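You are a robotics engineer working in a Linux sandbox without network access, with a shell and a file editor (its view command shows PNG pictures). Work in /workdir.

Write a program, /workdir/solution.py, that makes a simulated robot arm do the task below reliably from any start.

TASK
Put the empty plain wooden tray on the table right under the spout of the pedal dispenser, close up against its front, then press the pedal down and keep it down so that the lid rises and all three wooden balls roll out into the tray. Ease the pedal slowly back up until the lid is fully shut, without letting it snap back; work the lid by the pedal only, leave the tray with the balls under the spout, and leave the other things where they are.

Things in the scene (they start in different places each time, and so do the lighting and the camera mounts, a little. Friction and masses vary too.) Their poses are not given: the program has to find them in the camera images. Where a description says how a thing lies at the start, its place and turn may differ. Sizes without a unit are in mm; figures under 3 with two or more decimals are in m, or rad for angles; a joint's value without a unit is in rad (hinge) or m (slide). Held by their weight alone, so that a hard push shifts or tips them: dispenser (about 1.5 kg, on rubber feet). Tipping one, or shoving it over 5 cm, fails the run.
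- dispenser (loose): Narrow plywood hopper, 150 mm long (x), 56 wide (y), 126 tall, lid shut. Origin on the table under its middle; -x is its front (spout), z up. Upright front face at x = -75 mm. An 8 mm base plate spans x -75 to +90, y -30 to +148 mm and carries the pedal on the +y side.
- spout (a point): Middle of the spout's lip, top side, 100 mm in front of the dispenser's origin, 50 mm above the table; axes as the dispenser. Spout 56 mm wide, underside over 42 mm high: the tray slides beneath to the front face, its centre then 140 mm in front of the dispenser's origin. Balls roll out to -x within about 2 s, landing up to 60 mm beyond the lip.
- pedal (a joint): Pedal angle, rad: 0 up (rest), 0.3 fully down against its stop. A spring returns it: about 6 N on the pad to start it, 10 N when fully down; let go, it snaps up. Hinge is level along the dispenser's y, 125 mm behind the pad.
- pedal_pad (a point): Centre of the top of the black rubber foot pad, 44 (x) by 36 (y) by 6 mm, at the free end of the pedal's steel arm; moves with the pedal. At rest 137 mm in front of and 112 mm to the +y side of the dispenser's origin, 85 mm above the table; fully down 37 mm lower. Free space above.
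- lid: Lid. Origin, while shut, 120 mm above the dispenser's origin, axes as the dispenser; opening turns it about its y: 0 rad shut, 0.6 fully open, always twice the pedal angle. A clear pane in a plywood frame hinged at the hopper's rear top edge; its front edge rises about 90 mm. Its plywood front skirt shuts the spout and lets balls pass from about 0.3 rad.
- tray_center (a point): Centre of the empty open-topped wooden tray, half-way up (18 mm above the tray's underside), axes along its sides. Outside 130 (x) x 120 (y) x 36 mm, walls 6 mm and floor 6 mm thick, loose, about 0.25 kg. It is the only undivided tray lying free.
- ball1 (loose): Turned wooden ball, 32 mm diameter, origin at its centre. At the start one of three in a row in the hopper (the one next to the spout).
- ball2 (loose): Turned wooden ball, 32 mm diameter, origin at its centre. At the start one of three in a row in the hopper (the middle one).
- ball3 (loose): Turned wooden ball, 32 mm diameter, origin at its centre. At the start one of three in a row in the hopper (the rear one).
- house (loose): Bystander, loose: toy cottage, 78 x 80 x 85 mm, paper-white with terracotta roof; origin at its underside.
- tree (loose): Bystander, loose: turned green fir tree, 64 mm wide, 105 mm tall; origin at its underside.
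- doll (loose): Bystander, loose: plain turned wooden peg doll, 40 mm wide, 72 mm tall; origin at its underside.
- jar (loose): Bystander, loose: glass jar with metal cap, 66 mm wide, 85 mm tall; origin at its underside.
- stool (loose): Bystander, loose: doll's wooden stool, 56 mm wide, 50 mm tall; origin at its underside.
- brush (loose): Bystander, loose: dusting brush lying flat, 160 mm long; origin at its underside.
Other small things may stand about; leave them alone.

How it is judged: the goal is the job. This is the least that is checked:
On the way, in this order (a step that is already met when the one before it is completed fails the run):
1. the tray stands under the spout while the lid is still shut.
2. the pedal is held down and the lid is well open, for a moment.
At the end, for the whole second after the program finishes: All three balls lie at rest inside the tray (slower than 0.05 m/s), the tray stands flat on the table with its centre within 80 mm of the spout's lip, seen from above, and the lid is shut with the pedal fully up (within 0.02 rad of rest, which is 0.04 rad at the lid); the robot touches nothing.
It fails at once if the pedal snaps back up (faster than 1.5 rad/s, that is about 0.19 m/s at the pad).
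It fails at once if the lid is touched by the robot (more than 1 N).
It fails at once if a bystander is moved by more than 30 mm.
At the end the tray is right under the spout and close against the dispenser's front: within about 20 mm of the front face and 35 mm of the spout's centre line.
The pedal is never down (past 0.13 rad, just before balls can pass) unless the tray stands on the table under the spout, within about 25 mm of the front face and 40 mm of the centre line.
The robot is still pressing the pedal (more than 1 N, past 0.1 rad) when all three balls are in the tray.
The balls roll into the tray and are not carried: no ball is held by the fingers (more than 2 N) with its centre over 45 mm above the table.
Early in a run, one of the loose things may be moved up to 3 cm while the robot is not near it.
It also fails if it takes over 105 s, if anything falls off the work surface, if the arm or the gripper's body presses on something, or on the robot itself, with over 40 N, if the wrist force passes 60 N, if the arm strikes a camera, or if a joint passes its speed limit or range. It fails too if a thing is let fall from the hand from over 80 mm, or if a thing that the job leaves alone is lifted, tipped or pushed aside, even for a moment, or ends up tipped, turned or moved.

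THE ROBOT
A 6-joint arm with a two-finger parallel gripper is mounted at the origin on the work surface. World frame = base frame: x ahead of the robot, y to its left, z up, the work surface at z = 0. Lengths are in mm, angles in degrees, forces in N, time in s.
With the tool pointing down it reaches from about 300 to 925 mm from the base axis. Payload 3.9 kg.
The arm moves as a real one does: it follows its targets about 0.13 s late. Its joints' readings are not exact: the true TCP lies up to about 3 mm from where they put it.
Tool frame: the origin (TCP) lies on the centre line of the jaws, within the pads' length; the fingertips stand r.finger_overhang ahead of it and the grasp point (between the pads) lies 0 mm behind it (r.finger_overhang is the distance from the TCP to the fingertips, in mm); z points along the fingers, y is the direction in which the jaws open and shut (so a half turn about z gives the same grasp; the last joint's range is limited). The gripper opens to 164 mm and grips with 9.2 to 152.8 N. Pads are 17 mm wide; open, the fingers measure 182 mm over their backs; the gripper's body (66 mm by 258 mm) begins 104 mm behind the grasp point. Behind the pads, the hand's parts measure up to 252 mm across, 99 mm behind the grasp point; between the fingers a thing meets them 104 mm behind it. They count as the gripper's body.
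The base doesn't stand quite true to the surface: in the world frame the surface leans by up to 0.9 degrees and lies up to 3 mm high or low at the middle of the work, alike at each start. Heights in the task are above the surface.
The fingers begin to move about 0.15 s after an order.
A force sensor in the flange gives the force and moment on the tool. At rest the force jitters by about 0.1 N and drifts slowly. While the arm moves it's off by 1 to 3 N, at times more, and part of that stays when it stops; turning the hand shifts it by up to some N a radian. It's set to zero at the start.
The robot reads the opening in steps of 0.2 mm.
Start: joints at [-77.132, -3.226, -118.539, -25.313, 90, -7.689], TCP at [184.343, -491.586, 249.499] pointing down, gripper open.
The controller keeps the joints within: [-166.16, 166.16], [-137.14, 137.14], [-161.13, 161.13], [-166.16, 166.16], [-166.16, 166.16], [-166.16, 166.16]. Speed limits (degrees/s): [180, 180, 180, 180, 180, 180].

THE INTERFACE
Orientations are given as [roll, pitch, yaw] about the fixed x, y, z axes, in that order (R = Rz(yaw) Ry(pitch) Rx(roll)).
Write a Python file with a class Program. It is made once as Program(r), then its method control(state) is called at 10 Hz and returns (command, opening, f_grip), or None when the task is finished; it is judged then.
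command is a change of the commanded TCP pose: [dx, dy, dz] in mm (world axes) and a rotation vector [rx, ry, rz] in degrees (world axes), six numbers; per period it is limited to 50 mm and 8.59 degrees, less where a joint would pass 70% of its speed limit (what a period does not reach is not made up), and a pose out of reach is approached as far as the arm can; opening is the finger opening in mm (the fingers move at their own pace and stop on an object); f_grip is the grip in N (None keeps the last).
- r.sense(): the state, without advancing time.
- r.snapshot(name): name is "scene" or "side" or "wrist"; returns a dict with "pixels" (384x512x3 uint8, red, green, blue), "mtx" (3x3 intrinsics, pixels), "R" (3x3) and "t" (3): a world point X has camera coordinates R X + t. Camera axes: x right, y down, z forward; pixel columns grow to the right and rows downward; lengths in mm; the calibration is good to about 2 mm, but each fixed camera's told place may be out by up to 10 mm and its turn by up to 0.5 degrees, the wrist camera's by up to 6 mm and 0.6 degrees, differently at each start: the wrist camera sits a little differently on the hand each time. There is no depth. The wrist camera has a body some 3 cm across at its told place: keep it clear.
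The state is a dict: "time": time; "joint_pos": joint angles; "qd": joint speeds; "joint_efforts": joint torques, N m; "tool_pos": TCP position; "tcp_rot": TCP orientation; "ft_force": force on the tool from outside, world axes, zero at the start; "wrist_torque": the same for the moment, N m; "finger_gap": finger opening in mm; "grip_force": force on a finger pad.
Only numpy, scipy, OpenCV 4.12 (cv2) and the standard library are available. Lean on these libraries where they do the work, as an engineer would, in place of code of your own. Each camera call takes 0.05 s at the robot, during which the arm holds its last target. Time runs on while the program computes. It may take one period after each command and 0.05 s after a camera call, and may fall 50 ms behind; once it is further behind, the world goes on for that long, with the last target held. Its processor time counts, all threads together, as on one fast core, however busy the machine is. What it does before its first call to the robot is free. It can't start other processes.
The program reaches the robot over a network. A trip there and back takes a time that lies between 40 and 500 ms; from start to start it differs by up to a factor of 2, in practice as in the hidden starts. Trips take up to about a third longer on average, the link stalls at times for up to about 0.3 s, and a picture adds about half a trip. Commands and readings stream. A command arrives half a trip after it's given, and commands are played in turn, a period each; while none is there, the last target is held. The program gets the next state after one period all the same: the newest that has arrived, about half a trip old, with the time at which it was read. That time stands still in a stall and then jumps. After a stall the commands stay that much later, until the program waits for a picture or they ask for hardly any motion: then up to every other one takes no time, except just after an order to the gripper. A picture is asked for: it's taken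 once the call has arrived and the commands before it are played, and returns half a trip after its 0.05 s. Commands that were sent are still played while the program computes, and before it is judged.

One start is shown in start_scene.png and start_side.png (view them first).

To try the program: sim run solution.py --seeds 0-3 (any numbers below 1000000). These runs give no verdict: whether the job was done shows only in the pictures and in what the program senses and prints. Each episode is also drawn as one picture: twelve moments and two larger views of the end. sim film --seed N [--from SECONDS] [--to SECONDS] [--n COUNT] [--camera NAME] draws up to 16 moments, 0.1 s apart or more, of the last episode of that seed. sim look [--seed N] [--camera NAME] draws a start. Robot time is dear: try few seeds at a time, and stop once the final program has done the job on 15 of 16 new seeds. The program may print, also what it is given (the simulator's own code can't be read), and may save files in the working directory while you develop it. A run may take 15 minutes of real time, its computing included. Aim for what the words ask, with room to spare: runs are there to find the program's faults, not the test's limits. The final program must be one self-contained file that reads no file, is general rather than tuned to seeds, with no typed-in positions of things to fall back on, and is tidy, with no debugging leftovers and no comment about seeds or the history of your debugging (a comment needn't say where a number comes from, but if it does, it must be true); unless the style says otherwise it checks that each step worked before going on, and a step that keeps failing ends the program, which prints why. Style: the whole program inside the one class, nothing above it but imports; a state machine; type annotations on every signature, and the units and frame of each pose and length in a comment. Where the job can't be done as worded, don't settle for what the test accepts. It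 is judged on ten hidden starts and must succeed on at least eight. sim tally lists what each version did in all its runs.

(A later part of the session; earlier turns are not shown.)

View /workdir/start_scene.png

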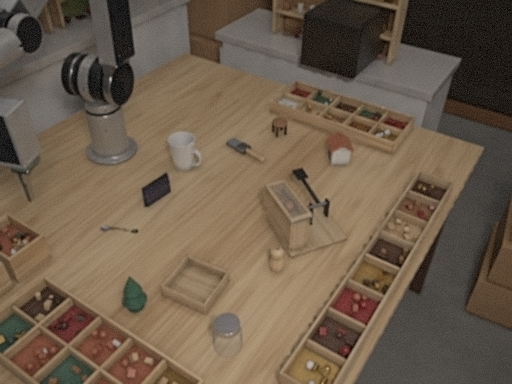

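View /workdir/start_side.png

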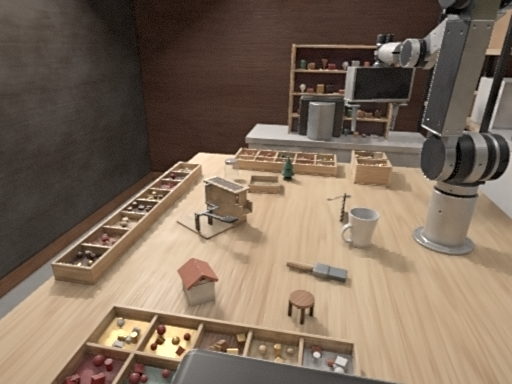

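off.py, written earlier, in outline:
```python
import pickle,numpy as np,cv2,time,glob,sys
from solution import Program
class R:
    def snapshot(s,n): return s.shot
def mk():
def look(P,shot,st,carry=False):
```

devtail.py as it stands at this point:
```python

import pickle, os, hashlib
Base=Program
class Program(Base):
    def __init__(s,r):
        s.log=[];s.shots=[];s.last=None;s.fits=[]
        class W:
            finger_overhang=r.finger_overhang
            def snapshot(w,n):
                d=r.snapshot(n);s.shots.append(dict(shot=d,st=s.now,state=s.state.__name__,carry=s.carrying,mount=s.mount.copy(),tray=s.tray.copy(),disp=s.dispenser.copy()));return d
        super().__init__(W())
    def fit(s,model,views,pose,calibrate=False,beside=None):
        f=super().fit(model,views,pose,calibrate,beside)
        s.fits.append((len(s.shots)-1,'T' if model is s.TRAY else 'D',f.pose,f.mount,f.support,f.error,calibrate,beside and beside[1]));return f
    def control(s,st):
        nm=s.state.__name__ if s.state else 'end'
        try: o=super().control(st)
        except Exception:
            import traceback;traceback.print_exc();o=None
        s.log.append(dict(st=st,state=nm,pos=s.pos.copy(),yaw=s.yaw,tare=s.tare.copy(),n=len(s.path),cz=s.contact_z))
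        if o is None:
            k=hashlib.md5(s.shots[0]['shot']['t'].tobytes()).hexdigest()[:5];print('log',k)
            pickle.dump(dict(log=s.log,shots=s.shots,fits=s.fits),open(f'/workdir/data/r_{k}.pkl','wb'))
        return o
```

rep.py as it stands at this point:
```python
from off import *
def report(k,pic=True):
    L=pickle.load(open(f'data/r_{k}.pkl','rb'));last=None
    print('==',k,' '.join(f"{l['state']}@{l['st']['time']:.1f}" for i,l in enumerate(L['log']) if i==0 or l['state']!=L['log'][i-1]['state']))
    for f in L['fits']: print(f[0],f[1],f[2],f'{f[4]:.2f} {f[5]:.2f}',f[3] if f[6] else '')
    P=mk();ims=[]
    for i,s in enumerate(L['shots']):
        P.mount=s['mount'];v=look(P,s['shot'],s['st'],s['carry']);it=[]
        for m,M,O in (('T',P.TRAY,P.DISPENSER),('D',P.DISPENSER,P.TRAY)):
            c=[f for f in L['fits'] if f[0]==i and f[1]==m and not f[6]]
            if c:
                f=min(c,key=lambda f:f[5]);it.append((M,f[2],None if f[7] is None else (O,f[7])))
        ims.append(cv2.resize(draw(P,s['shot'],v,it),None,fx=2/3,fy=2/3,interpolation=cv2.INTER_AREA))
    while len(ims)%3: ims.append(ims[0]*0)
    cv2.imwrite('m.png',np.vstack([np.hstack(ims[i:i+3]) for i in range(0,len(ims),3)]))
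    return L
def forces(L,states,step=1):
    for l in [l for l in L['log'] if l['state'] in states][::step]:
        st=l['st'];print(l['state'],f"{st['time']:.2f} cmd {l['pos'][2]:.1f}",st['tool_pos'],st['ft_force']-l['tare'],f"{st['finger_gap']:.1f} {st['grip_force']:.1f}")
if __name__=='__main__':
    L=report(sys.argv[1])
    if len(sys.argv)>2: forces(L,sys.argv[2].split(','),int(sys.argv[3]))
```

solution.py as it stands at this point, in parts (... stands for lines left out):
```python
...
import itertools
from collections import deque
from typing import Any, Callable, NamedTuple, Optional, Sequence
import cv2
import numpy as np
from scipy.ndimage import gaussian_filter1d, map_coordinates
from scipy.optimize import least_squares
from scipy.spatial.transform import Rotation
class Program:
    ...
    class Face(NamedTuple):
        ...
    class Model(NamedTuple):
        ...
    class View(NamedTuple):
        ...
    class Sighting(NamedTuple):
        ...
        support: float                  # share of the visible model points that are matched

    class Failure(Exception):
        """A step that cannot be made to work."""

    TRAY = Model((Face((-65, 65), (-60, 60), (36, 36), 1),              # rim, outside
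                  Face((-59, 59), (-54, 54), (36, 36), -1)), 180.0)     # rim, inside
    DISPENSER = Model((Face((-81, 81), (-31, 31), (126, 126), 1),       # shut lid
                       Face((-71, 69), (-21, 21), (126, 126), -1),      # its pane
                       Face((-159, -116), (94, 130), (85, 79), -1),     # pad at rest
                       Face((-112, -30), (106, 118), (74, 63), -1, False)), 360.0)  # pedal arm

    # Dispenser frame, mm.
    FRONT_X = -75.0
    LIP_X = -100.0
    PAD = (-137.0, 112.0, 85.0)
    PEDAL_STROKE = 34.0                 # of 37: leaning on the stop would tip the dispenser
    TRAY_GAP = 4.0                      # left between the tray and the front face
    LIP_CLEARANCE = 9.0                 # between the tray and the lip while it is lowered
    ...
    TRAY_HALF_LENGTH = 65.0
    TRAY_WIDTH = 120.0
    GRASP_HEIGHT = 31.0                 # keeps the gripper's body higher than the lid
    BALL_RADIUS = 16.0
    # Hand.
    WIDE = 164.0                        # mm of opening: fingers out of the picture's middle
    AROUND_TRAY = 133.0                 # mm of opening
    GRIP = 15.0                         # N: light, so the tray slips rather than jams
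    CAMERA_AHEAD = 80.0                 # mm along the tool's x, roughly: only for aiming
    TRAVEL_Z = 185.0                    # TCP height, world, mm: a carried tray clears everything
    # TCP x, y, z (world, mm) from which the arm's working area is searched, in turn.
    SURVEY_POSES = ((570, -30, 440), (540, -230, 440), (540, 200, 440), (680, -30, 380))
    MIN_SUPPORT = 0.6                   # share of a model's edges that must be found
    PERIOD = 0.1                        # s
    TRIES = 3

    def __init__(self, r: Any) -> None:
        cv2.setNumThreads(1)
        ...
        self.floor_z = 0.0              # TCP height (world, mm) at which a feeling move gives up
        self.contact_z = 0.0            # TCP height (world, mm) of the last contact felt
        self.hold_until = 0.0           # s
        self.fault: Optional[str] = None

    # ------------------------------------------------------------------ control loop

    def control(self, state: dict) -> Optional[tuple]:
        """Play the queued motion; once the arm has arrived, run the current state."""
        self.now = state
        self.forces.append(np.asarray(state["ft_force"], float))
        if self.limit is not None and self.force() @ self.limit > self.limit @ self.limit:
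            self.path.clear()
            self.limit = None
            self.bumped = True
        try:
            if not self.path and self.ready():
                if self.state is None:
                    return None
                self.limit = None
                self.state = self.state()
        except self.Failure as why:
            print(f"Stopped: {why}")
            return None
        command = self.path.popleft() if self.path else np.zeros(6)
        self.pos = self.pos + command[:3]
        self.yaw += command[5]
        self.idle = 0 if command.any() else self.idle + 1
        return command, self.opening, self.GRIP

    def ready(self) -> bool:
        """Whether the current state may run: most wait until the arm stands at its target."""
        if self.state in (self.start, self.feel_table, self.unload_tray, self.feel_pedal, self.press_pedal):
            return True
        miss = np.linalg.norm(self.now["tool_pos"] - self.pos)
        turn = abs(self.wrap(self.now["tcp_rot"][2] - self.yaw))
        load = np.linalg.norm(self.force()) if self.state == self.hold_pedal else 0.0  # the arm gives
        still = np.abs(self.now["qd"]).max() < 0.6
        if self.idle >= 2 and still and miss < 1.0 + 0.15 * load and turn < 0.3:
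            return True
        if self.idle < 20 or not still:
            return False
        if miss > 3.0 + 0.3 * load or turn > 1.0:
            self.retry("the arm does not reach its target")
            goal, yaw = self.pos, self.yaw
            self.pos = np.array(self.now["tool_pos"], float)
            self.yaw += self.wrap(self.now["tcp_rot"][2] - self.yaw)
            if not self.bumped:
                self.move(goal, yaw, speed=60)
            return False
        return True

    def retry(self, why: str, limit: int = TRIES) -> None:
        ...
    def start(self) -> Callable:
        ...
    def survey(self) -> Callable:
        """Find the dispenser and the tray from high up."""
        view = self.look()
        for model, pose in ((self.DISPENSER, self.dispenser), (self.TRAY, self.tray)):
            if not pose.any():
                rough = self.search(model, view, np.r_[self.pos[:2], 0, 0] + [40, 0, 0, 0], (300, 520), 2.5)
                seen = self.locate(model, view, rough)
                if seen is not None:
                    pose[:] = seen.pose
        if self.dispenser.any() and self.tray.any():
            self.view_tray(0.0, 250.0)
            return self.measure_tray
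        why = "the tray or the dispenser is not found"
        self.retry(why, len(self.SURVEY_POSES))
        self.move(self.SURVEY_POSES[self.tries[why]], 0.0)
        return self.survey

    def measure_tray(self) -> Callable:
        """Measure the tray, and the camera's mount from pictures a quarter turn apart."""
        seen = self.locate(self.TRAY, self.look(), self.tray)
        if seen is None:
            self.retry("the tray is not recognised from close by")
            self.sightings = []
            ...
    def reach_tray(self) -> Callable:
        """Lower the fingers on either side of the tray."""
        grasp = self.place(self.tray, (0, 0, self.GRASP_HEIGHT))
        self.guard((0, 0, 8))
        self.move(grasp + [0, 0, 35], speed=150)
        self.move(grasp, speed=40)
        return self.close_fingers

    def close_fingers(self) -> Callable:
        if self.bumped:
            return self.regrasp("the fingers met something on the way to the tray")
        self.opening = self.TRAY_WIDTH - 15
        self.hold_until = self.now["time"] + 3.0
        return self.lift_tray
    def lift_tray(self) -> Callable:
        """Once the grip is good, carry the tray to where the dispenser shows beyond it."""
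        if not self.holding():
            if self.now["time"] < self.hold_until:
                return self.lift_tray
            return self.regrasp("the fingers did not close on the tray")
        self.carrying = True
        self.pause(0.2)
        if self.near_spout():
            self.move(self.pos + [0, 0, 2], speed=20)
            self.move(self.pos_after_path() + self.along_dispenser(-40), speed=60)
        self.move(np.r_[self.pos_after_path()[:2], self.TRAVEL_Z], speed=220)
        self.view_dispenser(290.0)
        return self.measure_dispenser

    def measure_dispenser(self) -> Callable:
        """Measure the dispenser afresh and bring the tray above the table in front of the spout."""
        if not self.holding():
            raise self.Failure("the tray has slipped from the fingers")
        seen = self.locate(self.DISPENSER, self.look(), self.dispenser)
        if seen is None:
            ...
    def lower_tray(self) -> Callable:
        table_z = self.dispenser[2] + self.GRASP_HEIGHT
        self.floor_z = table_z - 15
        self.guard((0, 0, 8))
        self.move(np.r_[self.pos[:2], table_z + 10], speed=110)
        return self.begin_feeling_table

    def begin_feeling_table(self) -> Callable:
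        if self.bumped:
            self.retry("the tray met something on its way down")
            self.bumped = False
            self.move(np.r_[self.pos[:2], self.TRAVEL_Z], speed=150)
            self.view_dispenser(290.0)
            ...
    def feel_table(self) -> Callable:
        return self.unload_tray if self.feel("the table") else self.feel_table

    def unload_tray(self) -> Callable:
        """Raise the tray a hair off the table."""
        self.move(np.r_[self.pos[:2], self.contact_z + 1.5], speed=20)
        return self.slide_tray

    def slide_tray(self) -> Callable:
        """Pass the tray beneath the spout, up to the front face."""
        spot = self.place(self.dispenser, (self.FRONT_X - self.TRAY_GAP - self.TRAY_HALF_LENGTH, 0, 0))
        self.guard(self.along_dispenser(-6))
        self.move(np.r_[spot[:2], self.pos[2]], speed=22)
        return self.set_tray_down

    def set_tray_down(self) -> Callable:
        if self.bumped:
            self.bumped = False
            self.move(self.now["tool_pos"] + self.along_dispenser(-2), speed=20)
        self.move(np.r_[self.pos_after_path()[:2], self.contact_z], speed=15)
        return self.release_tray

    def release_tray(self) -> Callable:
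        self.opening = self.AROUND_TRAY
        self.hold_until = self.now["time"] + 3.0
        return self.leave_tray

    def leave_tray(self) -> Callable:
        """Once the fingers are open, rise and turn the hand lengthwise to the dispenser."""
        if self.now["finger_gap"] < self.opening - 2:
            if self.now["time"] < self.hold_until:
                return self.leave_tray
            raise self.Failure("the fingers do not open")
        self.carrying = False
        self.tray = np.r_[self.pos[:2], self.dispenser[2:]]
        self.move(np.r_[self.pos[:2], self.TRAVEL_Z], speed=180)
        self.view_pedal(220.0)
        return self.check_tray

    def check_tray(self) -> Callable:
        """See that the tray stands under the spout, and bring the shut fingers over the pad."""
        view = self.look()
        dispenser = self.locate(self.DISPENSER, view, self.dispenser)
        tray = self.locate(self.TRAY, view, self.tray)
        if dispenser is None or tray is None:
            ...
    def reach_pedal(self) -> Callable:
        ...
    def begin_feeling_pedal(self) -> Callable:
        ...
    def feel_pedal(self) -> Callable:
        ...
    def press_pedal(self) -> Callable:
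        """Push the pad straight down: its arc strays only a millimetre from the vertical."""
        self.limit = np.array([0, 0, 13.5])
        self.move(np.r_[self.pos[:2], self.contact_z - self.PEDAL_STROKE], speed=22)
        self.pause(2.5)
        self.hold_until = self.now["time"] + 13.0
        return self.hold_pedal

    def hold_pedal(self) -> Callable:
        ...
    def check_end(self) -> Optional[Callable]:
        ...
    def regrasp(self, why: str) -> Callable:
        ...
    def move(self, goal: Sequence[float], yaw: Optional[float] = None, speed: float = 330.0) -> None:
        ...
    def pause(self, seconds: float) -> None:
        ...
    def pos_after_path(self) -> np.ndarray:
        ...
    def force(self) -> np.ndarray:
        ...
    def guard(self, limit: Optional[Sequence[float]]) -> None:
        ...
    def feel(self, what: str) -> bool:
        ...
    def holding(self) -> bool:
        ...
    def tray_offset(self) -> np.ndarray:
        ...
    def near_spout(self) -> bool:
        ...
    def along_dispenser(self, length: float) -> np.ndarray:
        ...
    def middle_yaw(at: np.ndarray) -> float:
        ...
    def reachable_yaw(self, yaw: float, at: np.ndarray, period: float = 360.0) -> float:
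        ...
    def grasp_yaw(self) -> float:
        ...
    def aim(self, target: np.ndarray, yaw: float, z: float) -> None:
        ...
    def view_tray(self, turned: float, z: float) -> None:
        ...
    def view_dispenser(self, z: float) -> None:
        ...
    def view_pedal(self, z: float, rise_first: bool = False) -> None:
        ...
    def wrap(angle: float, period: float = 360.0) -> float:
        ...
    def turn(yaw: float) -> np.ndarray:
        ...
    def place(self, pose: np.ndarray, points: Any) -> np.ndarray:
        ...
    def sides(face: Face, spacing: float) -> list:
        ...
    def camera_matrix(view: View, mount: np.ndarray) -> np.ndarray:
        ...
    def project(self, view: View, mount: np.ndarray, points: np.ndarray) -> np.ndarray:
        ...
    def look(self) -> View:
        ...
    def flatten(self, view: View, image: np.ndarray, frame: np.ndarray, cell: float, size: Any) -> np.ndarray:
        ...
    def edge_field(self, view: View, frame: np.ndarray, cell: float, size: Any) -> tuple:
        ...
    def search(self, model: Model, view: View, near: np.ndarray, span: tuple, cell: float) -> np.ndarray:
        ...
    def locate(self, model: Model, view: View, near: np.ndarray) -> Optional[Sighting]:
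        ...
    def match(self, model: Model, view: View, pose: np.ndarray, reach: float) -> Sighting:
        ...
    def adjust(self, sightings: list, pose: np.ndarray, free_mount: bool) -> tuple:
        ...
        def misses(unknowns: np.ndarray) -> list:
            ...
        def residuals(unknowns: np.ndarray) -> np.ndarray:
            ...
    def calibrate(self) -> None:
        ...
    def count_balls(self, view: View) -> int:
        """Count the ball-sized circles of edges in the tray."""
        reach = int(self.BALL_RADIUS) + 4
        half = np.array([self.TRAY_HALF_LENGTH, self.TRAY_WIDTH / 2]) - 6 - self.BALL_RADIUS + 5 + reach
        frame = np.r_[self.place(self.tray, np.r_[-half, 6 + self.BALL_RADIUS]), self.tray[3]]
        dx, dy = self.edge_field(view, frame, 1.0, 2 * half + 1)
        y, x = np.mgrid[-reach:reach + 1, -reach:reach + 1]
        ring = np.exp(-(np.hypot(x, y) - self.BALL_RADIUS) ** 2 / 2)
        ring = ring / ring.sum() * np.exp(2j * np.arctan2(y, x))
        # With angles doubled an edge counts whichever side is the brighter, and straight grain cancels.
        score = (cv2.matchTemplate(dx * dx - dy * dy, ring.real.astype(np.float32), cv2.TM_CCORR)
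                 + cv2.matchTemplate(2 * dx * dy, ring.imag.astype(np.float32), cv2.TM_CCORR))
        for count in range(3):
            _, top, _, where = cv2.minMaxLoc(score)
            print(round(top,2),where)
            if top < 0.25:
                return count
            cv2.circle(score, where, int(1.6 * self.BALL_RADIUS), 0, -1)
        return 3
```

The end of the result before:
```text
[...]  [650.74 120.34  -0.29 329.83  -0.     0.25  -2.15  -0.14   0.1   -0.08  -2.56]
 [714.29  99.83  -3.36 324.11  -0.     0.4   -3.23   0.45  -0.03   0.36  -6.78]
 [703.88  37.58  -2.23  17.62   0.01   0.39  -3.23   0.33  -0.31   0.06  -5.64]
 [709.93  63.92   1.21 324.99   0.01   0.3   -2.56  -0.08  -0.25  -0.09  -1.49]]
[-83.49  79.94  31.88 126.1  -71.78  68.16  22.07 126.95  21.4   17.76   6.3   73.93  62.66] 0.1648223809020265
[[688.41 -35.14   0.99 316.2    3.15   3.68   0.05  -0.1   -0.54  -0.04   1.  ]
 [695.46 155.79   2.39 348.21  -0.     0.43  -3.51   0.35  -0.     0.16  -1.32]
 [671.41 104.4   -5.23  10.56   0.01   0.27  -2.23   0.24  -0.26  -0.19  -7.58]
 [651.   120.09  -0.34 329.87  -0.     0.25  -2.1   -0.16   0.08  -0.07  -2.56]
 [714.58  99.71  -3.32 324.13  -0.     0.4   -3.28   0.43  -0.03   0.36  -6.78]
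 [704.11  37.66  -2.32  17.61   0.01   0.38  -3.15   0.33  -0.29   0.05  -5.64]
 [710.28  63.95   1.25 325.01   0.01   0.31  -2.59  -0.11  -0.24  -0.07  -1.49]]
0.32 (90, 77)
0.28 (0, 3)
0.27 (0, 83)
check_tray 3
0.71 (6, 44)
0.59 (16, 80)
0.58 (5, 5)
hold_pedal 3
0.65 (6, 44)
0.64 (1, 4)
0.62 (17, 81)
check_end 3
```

```bash
cd /workdir; python3 - <<'E'
s=open('solution.py').read()
def rep(a,b):
    global s
    assert s.count(a)==1,a
    s=s.replace(a,b)
rep("Face((-81, 81), (-31, 31)","Face((-83, 80), (-32, 32)")
rep("Face((-71, 69), (-21, 21)","Face((-72, 68), (-22, 22)")
rep("            print(round(top,2),where)\n","")
rep("top < 0.25","top < 0.42")
rep("self.BALL_RADIUS + 5 + reach","self.BALL_RADIUS + 3 + reach")
rep("((570, -30, 440), (540, -230, 440), (540, 200, 440), (680, -30, 380))","((540, -40, 460), (470, -230, 440), (540, 200, 440), (680, -30, 380))")
open('solution.py','w').write(s)
s=open('devtail.py').read()
i=s.index('    def fit(');j=s.index('    def control')
s=s[:i]+'''    def locate(s,model,view,near):
        keep=s.MIN_SUPPORT;s.MIN_SUPPORT=0;f=super().locate(model,view,near);s.MIN_SUPPORT=keep
        if f is not None: s.fits.append((len(s.shots)-1,'T' if model is s.TRAY else 'D',f.pose.copy(),f.support))
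        return f if f is not None and f.support>keep else None
    def calibrate(s):
        s.cal.append(s.adjust(s.sightings,s.tray,True));super().calibrate()
'''+s[j:]
s=s.replace("s.fits=[]","s.fits=[];s.cal=[]").replace("fits=s.fits","fits=s.fits,cal=s.cal")
open('devtail.py','w').write(s)
E
cat > rep.py <<'E'
from off import *
def balls(P,v):
    out=[];o=cv2.minMaxLoc
    def f(a):
        r=o(a);out.append(round(r[1],2));return (r[0],1,r[2],r[3])
    cv2.minMaxLoc=f;P.count_balls(v);cv2.minMaxLoc=o;return out
def report(k,sel=None):
    L=pickle.load(open(f'data/r_{k}.pkl','rb'));G=L['log']
    print('==',k,' '.join(f"{l['state']}@{l['st']['time']:.0f}" for i,l in enumerate(G) if i==0 or l['state']!=G[i-1]['state']))
    print(' | '.join(f'{f[0]}{f[1]} {f[2].round(1)} {f[3]:.2f}' for f in L['fits']));print('cal',L['cal'])
    def fr(n):
        a=np.array([l['st']['ft_force']-l['tare'] for l in G if l['state'] in n]);return (np.abs(a[:,:2]).max().round(1),a[:,2].max().round(1)) if len(a) else None
    print('F(xy,z)',{n:tuple(map(float,fr([n]) or ())) for n in ('close_fingers','begin_feeling_table','slide_tray','set_tray_down','release_tray','hold_pedal')})
    S={l['state']:l for l in G}
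    if 'hold_pedal' in S:
        zz=min(l['st']['tool_pos'][2] for l in G if l['state']=='hold_pedal');d=[f for f in L['fits'] if f[1]=='D']
        print(f"table felt {S['slide_tray']['cz']-31:.1f} pad felt {S['hold_pedal']['cz']-96:.1f} stroke {S['hold_pedal']['cz']-zz:.1f}")
    P=mk();ims=[]
    for i,s in enumerate(L['shots']):
        P.mount=s['mount'];v=look(P,s['shot'],s['st'],s['carry']);P.tray=s['tray']
        if s['state'] in('hold_pedal','check_tray'): print(s['state'],balls(P,v),end=' ')
        it=[(P.TRAY if f[1]=='T' else P.DISPENSER,f[2]) for f in L['fits'] if f[0]==i]
        ims.append((s['state'],cv2.resize(draw(P,s['shot'],v,it),None,fx=.5,fy=.5,interpolation=cv2.INTER_AREA)))
    print()
    d=dict(ims);return L,np.hstack([d.get(n,ims[0][1]*0) for n in ('measure_tray','measure_dispenser','hold_pedal','check_end')])
def forces(L,states,step=1):
    for l in [l for l in L['log'] if l['state'] in states][::step]:
        st=l['st'];print(l['state'],f"{st['time']:.2f} cmd {l['pos'][2]:.1f}",st['tool_pos'],st['ft_force']-l['tare'],f"{st['finger_gap']:.1f} {st['grip_force']:.1f}")
if __name__=='__main__':
    ks=[l.split()[1] for l in open(sys.argv[1]) if l.strip().startswith('log ')]
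    cv2.imwrite('m.png',np.vstack([report(k)[1] for k in ks]))
E
cat solution.py devtail.py > dev.py; sim run dev.py --seeds 8,14,19,25 | tee o.txt; python3 rep.py o.txt
```

View /workdir/m.png

```text
seed 8: ran (57.75 s, 1.24 s of it while the program computed)
  peaks (forces smoothed over 0.04 s; joint_speed as a share of its limit): {'wrist_N': 21.78, 'joint_speed': 0.47}
  printed:
    Tray: 5.2 mm from the front face, 0.6 mm off the centre line
    Done: the balls are in the tray and the lid is shut
    log 4fb9c
seed 14: ran (58.22 s, 1.45 s of it while the program computed)
  peaks (forces smoothed over 0.04 s; joint_speed as a share of its limit): {'wrist_N': 20.73, 'joint_speed': 0.47}
  printed:
    Tray: 4.6 mm from the front face, 1.0 mm off the centre line
    Done: the balls are in the tray and the lid is shut
    log 1c709
seed 19: ran (39.31 s, 0.94 s of it while the program computed)
  peaks (forces smoothed over 0.04 s; joint_speed as a share of its limit): {'wrist_N': 27.72, 'joint_speed': 0.44}
  printed:
    Trying again: the arm does not reach its target
    Trying again: the tray met something on its way down
    Trying again: the arm does not reach its target
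    Stopped: the arm does not reach its target
    log 77151
seed 25: ran (60.03 s, 1.15 s of it while the program computed)
  peaks (forces smoothed over 0.04 s; joint_speed as a share of its limit): {'wrist_N': 26.16, 'joint_speed': 0.47}
  printed:
    Trying again: the pictures of the tray disagree
    Tray: 4.2 mm from the front face, 0.8 mm off the centre line
    Done: the balls are in the tray and the lid is shut
    log 17a48
seed 8 drawn, picture: /workdir/pics/film_13_8.png
seed 14 drawn, picture: /workdir/pics/film_13_14.png
seed 19 drawn, picture: /workdir/pics/film_13_19.png
seed 25 drawn, picture: /workdir/pics/film_13_25.png
4 run
== 4fb9c start@0 survey@0 measure_tray@4 reach_tray@13 close_fingers@14 lift_tray@17 measure_dispenser@17 lower_tray@22 begin_feeling_table@24 feel_table@26 unload_tray@30 slide_tray@30 set_tray_down@31 release_tray@33 leave_tray@34 check_tray@34 reach_pedal@39 begin_feeling_pedal@40 feel_pedal@42 press_pedal@45 hold_pedal@45 check_end@50 end@56
0D [618.3 188.1  -0.8  14.7] 0.93 | 0T [ 558.1 -290.6   -2.2    9.5] 0.88 | 1T [ 576.3 -289.5   -3.2    9.6] 0.97 | 2T [ 579.  -286.3   -3.4    9.6] 0.96 | 3T [ 576.4 -289.1   -3.2    9.7] 0.92 | 4D [618.3 186.7   1.6  14.2] 0.78 | 5D [618.6 186.5   1.6  14.3] 0.76 | 5T [477.8 151.2  -2.5  14.2] 0.83 | 7D [618.6 186.7   1.7  14.3] 0.81
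cal [(array([ 579.15, -289.05,   -2.27,    9.75]), array([-1.65,  1.93,  1.57, -0.08,  0.16,  0.16]), np.float64(0.2112052323421425))]
F(xy,z) {'close_fingers': (1.2, 1.5), 'begin_feeling_table': (1.2, 1.3), 'slide_tray': (6.7, 23.6), 'set_tray_down': (1.0, 0.5), 'release_tray': (1.3, 0.2), 'hold_pedal': (7.5, 10.2)}
table felt -1.6 pad felt -0.1 stroke 33.3
check_tray [0.3, 0.25, 0.23] hold_pedal [0.65, 0.55, 0.48] 
== 1c709 start@0 survey@0 measure_tray@4 reach_tray@13 close_fingers@14 lift_tray@17 measure_dispenser@18 lower_tray@22 begin_feeling_table@24 feel_table@26 unload_tray@30 slide_tray@30 set_tray_down@31 release_tray@33 leave_tray@34 check_tray@34 reach_pedal@39 begin_feeling_pedal@40 feel_pedal@42 press_pedal@46 hold_pedal@46 check_end@51 end@57
0D [708.1  40.1   3.   17.6] 0.94 | 0T [ 444.5 -323.2   -5.7  165.6] 0.99 | 1T [ 466.6 -332.4   -5.1  165.7] 0.99 | 2T [ 469.  -329.7   -4.5  165.8] 0.90 | 3T [ 465.9 -332.5   -4.5  165.8] 0.94 | 4D [709.8  39.    1.3  17.3] 0.89 | 5D [710.4  38.8   3.4  17.4] 0.89 | 5T [572.1  -3.6  -0.9  17.3] 0.81 | 7D [710.5  38.8   3.6  17.4] 0.91
cal [(array([ 468.85, -332.61,   -3.34,  165.64]), array([ 1.68,  4.49,  2.54,  0.33, -0.13, -0.15]), np.float64(0.2050220329396169))]
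F(xy,z) {'close_fingers': (1.1, 2.0), 'begin_feeling_table': (1.0, 1.2), 'slide_tray': (7.6, 23.1), 'set_tray_down': (0.7, 0.0), 'release_tray': (0.7, -0.7), 'hold_pedal': (7.1, 10.3)}
table felt -1.1 pad felt 0.1 stroke 33.2
check_tray [0.33, 0.22, 0.19] hold_pedal [0.63, 0.52, 0.47] 
== 77151 start@0 survey@0 measure_tray@4 reach_tray@12 close_fingers@14 lift_tray@16 measure_dispenser@17 lower_tray@22 begin_feeling_table@23 measure_dispenser@27 lower_tray@33 begin_feeling_table@34
0D [605.9 186.2   0.4 328.4] 0.94 | 0T [ 530.7 -234.9   -4.1   28. ] 1.00 | 1T [ 549.5 -226.5   -2.    28. ] 0.98 | 2T [ 552.6 -226.8   -2.5   28. ] 1.00 | 3T [ 548.8 -226.5   -2.9   28.2] 0.99 | 4D [599.6 182.2   2.1 328.4] 0.90 | 5D [599.8 182.1   2.1 328.5] 0.91
cal [(array([ 550.61, -228.51,   -1.85,   28.16]), array([-3.27,  2.96,  1.5 ,  0.39,  0.08,  0.12]), np.float64(0.1765667963095433))]
F(xy,z) {'close_fingers': (0.9, 1.8), 'begin_feeling_table': (6.6, 29.8), 'slide_tray': (), 'set_tray_down': (), 'release_tray': (), 'hold_pedal': ()}

== 17a48 start@0 survey@0 measure_tray@4 reach_tray@17 close_fingers@18 lift_tray@21 measure_dispenser@21 lower_tray@25 begin_feeling_table@27 feel_table@29 unload_tray@33 slide_tray@33 set_tray_down@34 release_tray@36 leave_tray@37 check_tray@37 reach_pedal@42 begin_feeling_pedal@43 feel_pedal@44 press_pedal@48 hold_pedal@48 check_end@53 end@58
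0D [655.8  78.    1.   11.8] 0.84 | 0T [ 593.  -109.9   -4.8  174. ] 0.97 | 1T [ 592.7 -111.8   -2.8  174.1] 0.95 | 2T [ 615.4 -129.1   -3.5  173.8] 0.88 | 3T [ 608.2 -125.2   -3.   174. ] 0.92 | 4T [ 615.3 -129.1   -3.2  173.9] 0.87 | 5T [ 608.  -125.1   -3.5  174. ] 0.92 | 6D [656.6  70.3   2.   11.6] 0.79 | 7D [656.9  70.8   2.9  12. ] 0.63 | 7T [515.7  41.5  -1.9  11.5] 0.87 | 9D [656.8  70.3   3.6  11.7] 0.64
cal [(array([ 608.74, -130.97,   -2.59,  173.71]), array([ 11.37, -13.79,   0.27,  -2.36,  -2.53,  -0.94]), np.float64(6.068927437846145)), (array([ 609.74, -130.72,   -2.24,  173.97]), array([-3.57,  0.95,  1.42, -0.14, -0.26, -0.06]), np.float64(0.23249325349298466))]
F(xy,z) {'close_fingers': (1.2, 1.2), 'begin_feeling_table': (0.9, 1.1), 'slide_tray': (9.3, 27.4), 'set_tray_down': (1.2, 0.6), 'release_tray': (0.9, 0.1), 'hold_pedal': (7.0, 9.4)}
table felt -2.5 pad felt -0.2 stroke 33.3
check_tray [0.29, 0.26, 0.26] hold_pedal [0.63, 0.56, 0.55]
```

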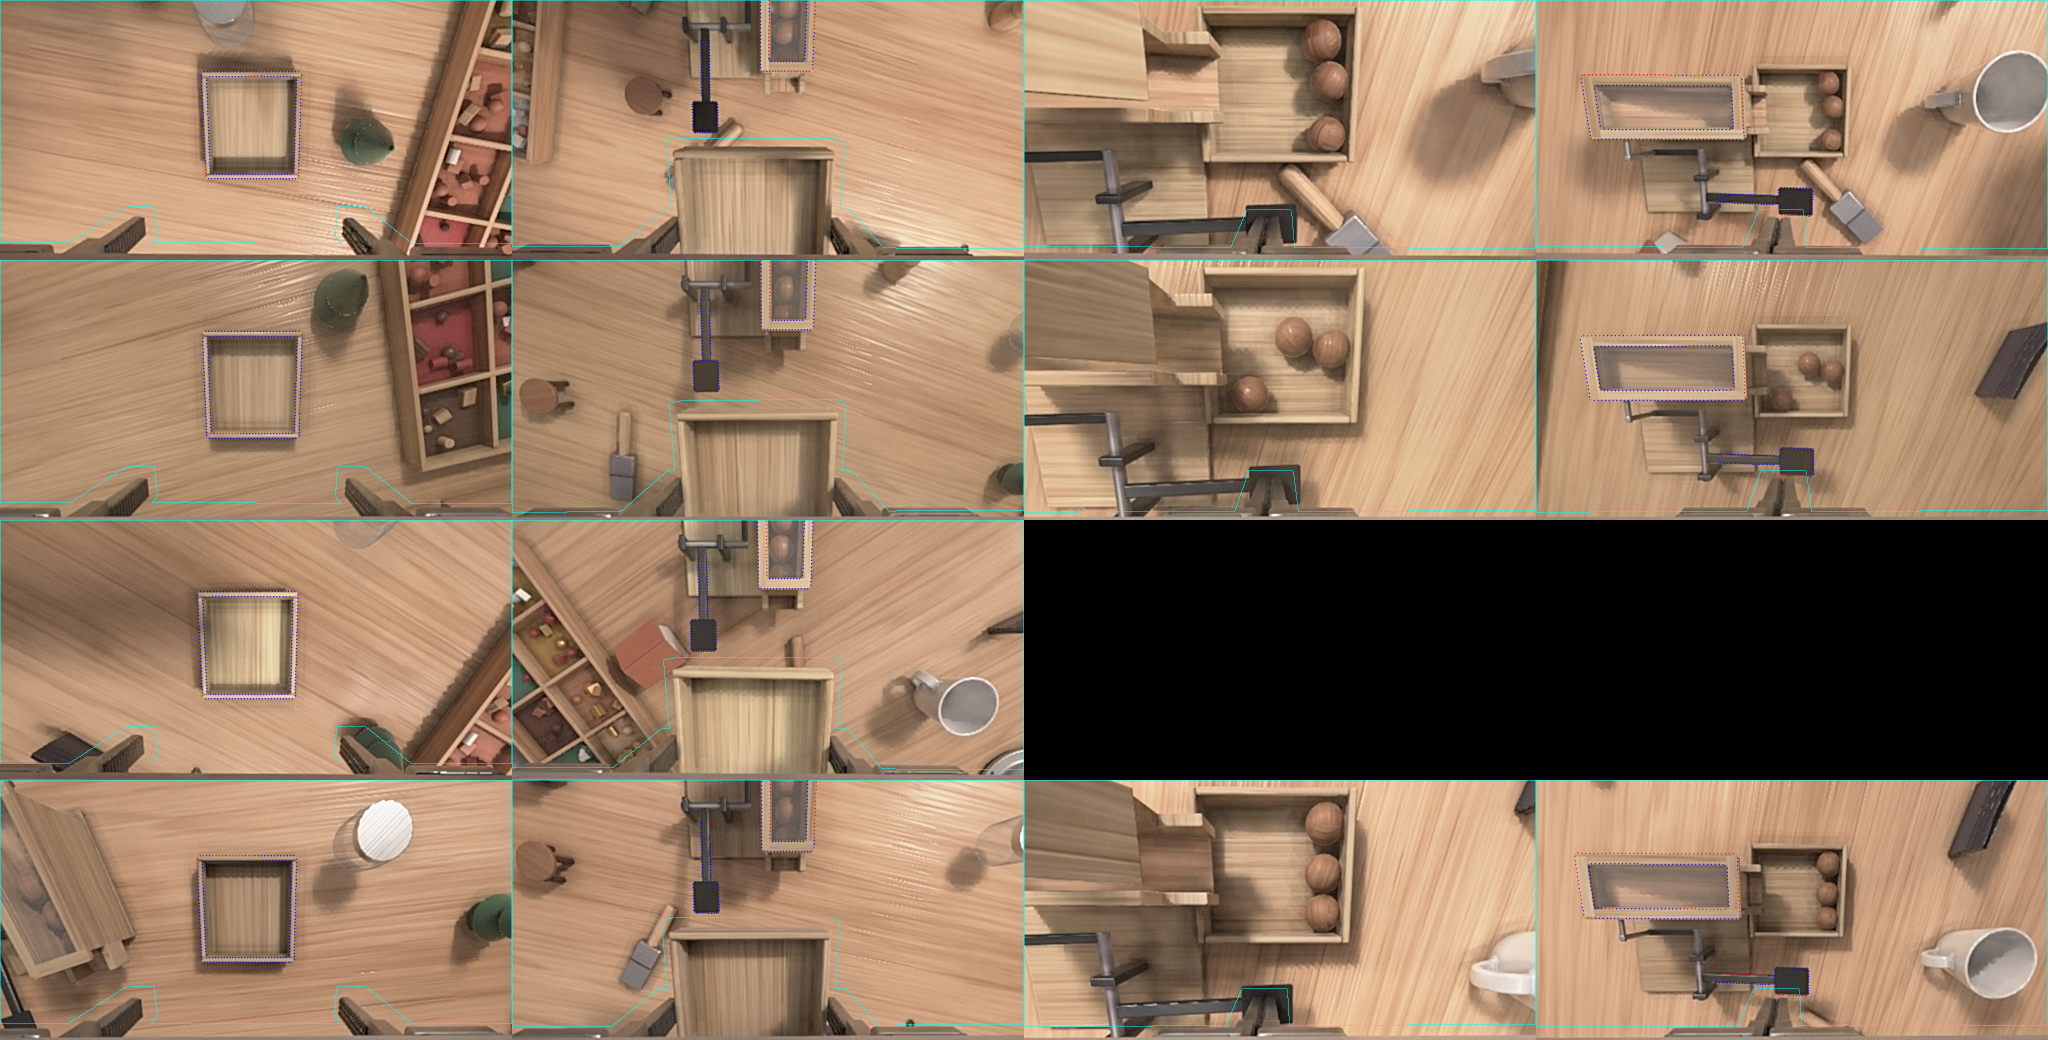

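```bash
cd /workdir; cat > top.py <<'E'
from off import *
P=mk();rows=[]
for k in sys.argv[1:]:
    L=pickle.load(open(f'data/r_{k}.pkl','rb'));d=[f for f in L['fits'] if f[1]=='D'][-1][2];r=[]
    for s in (L['shots'][0],[s for s in L['shots'] if s['state']=='measure_dispenser'][0]):
        P.mount=L['cal'][-1][1];v=look(P,s['shot'],s['st'],s['carry'])
        fr=np.r_[P.place(d,(-380,-200,10)),d[3]]
        im=P.flatten(v,s['shot']['pixels'][...,::-1],fr,.8,(600,500)).astype(np.uint8)
        for x0,c in ((-205,(0,255,0)),(-239,(0,0,255))): cv2.rectangle(im,(int((x0+380)/.8),int(140/.8)),(int((x0+130+380)/.8),int(260/.8)),c,1)
        r.append(im[::-1])
    rows.append(np.hstack(r))
cv2.imwrite('m.png',np.vstack(rows))
E
python3 top.py 77151 4fb9c
```

View /workdir/m.png

View /workdir/pics/film_13_19.png

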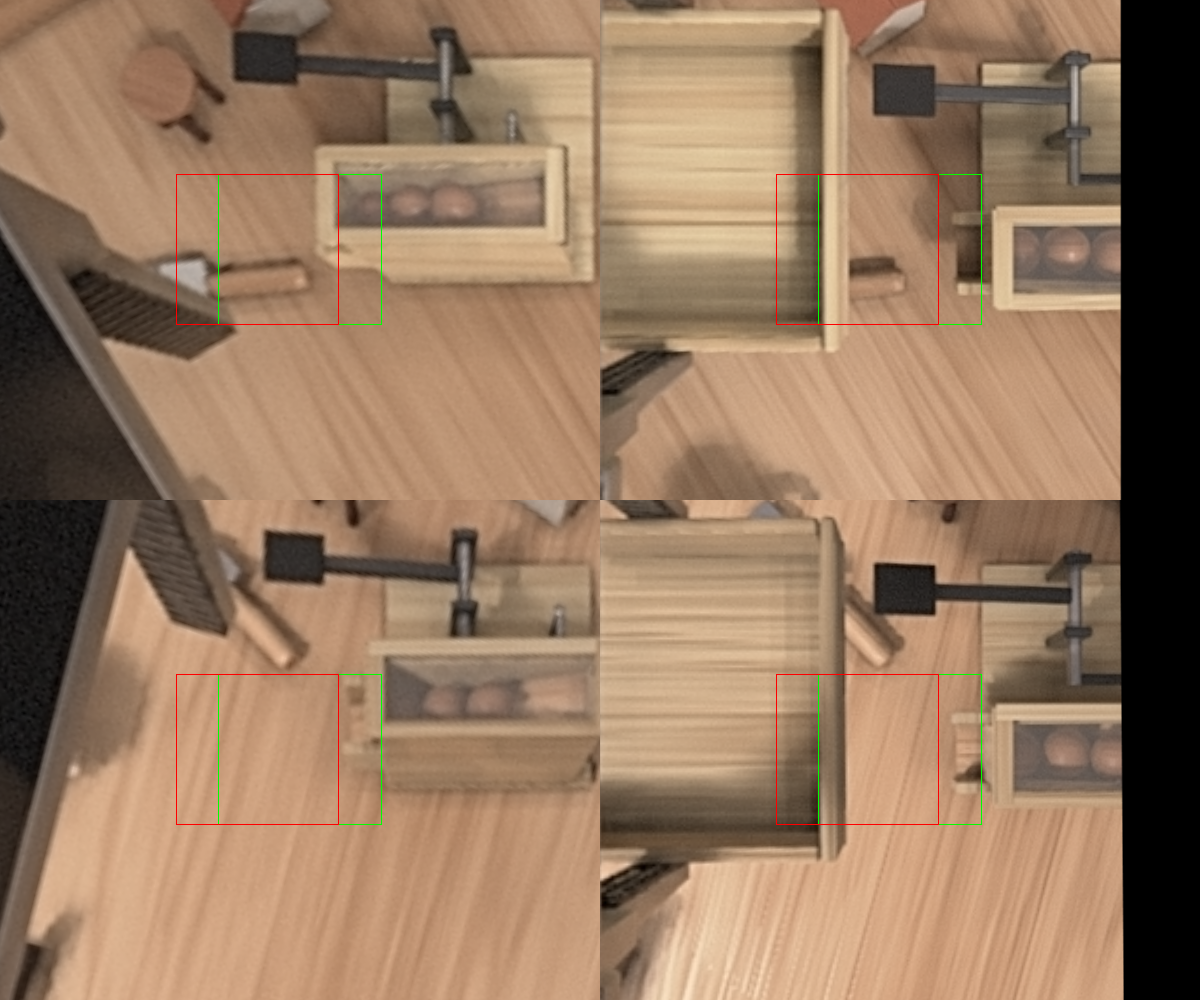

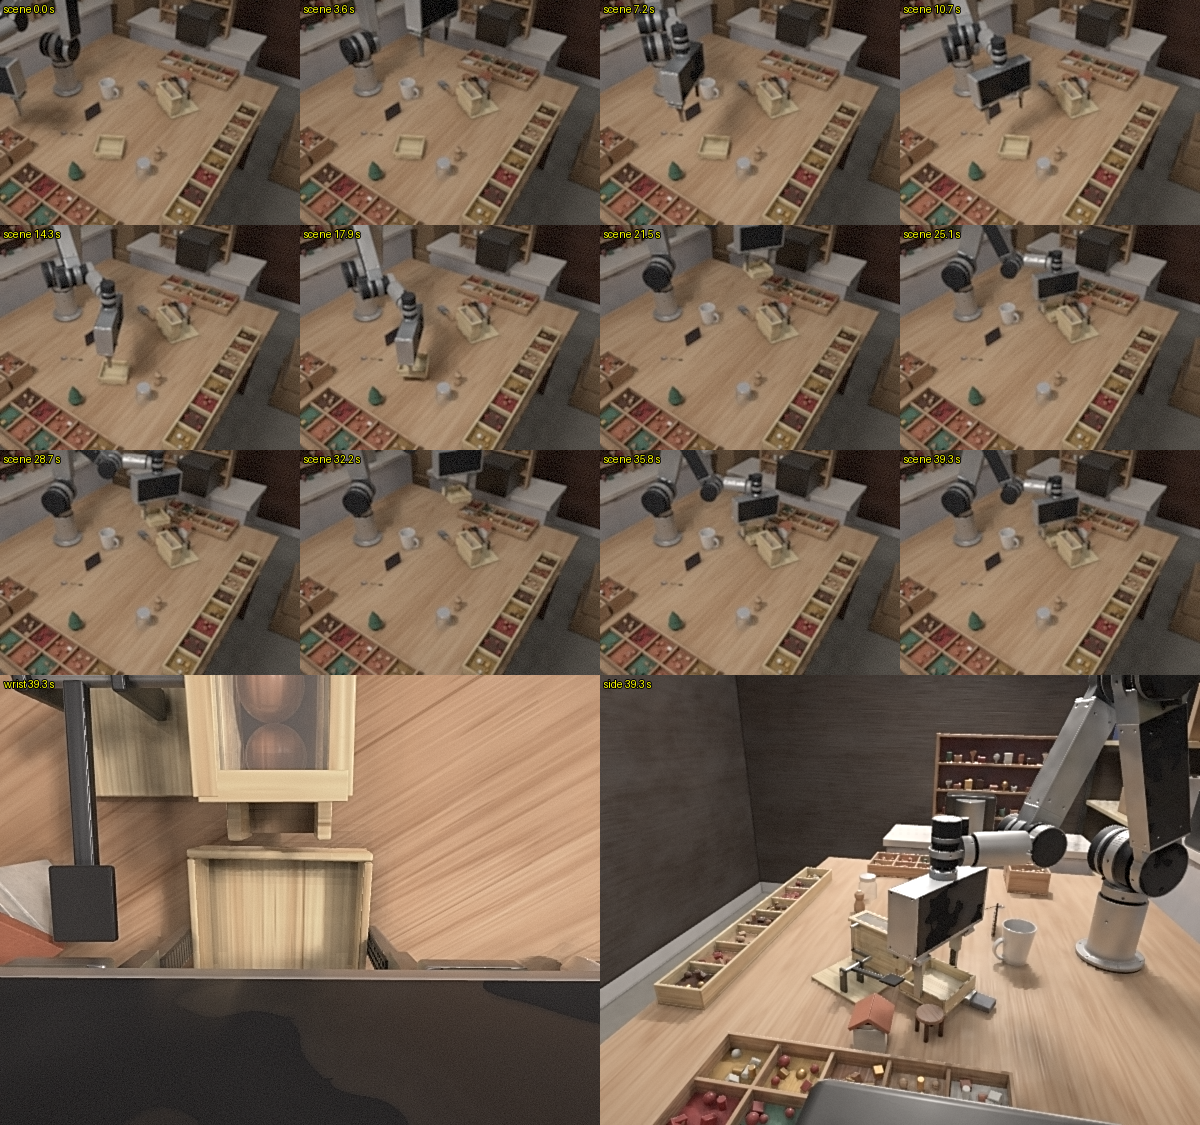

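```bash
cd /workdir; for s in $(seq 30 53); do sim look --seed $s --camera side; done | awk '{print $2}' > looks2.txt; python3 - <<'E'
import cv2,numpy as np,pickle
d=pickle.load(open('data/p0.pkl','rb'))['side']
ims=[cv2.imread(l.strip())[140:350,110:450] for l in open('looks2.txt')]
cv2.imwrite('m.png',np.vstack([np.hstack(ims[i:i+6]) for i in range(0,24,6)]))
rng=np.random.default_rng(0)
def R(a): a=np.radians(a);return np.array([[np.cos(a),-np.sin(a)],[np.sin(a),np.cos(a)]])
B=np.array([(x,y) for x in range(-80,81,5) for y in ((-20,0,20) if x<-5 else (-10,0,10))])
C=np.array([(28*np.cos(a),28*np.sin(a)) for a in np.arange(0,6.3,.4)])
n=dict(default=0,lat=0,side=0,none=0);N=4000
for i in range(N):
    p=np.array([rng.uniform(595,720),rng.uniform(-40,200)]);a=rng.uniform(-45,20)
    o=np.r_[B@R(rng.uniform(-40,40)).T+[400,270]+rng.uniform(-30,30,2),C+[460,420]+rng.uniform(-40,40,2)]
    q=(o-p)@R(a)
    free=lambda x0,y0,y1: not((q[:,0]>x0)&(q[:,0]<-75)&(q[:,1]>y0)&(q[:,1]<y1)).any()
    k='default' if free(-240,-61,61) else 'lat' if free(-242,-85,38) else 'side' if free(-211,-160,38) else 'none'
    n[k]+=1/N
print(n)
E
```

View /workdir/m.png

```text
{'default': 0.8227499999999371, 'lat': 0.036500000000000025, 'side': 0.057250000000000044, 'none': 0.08350000000000006}
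```

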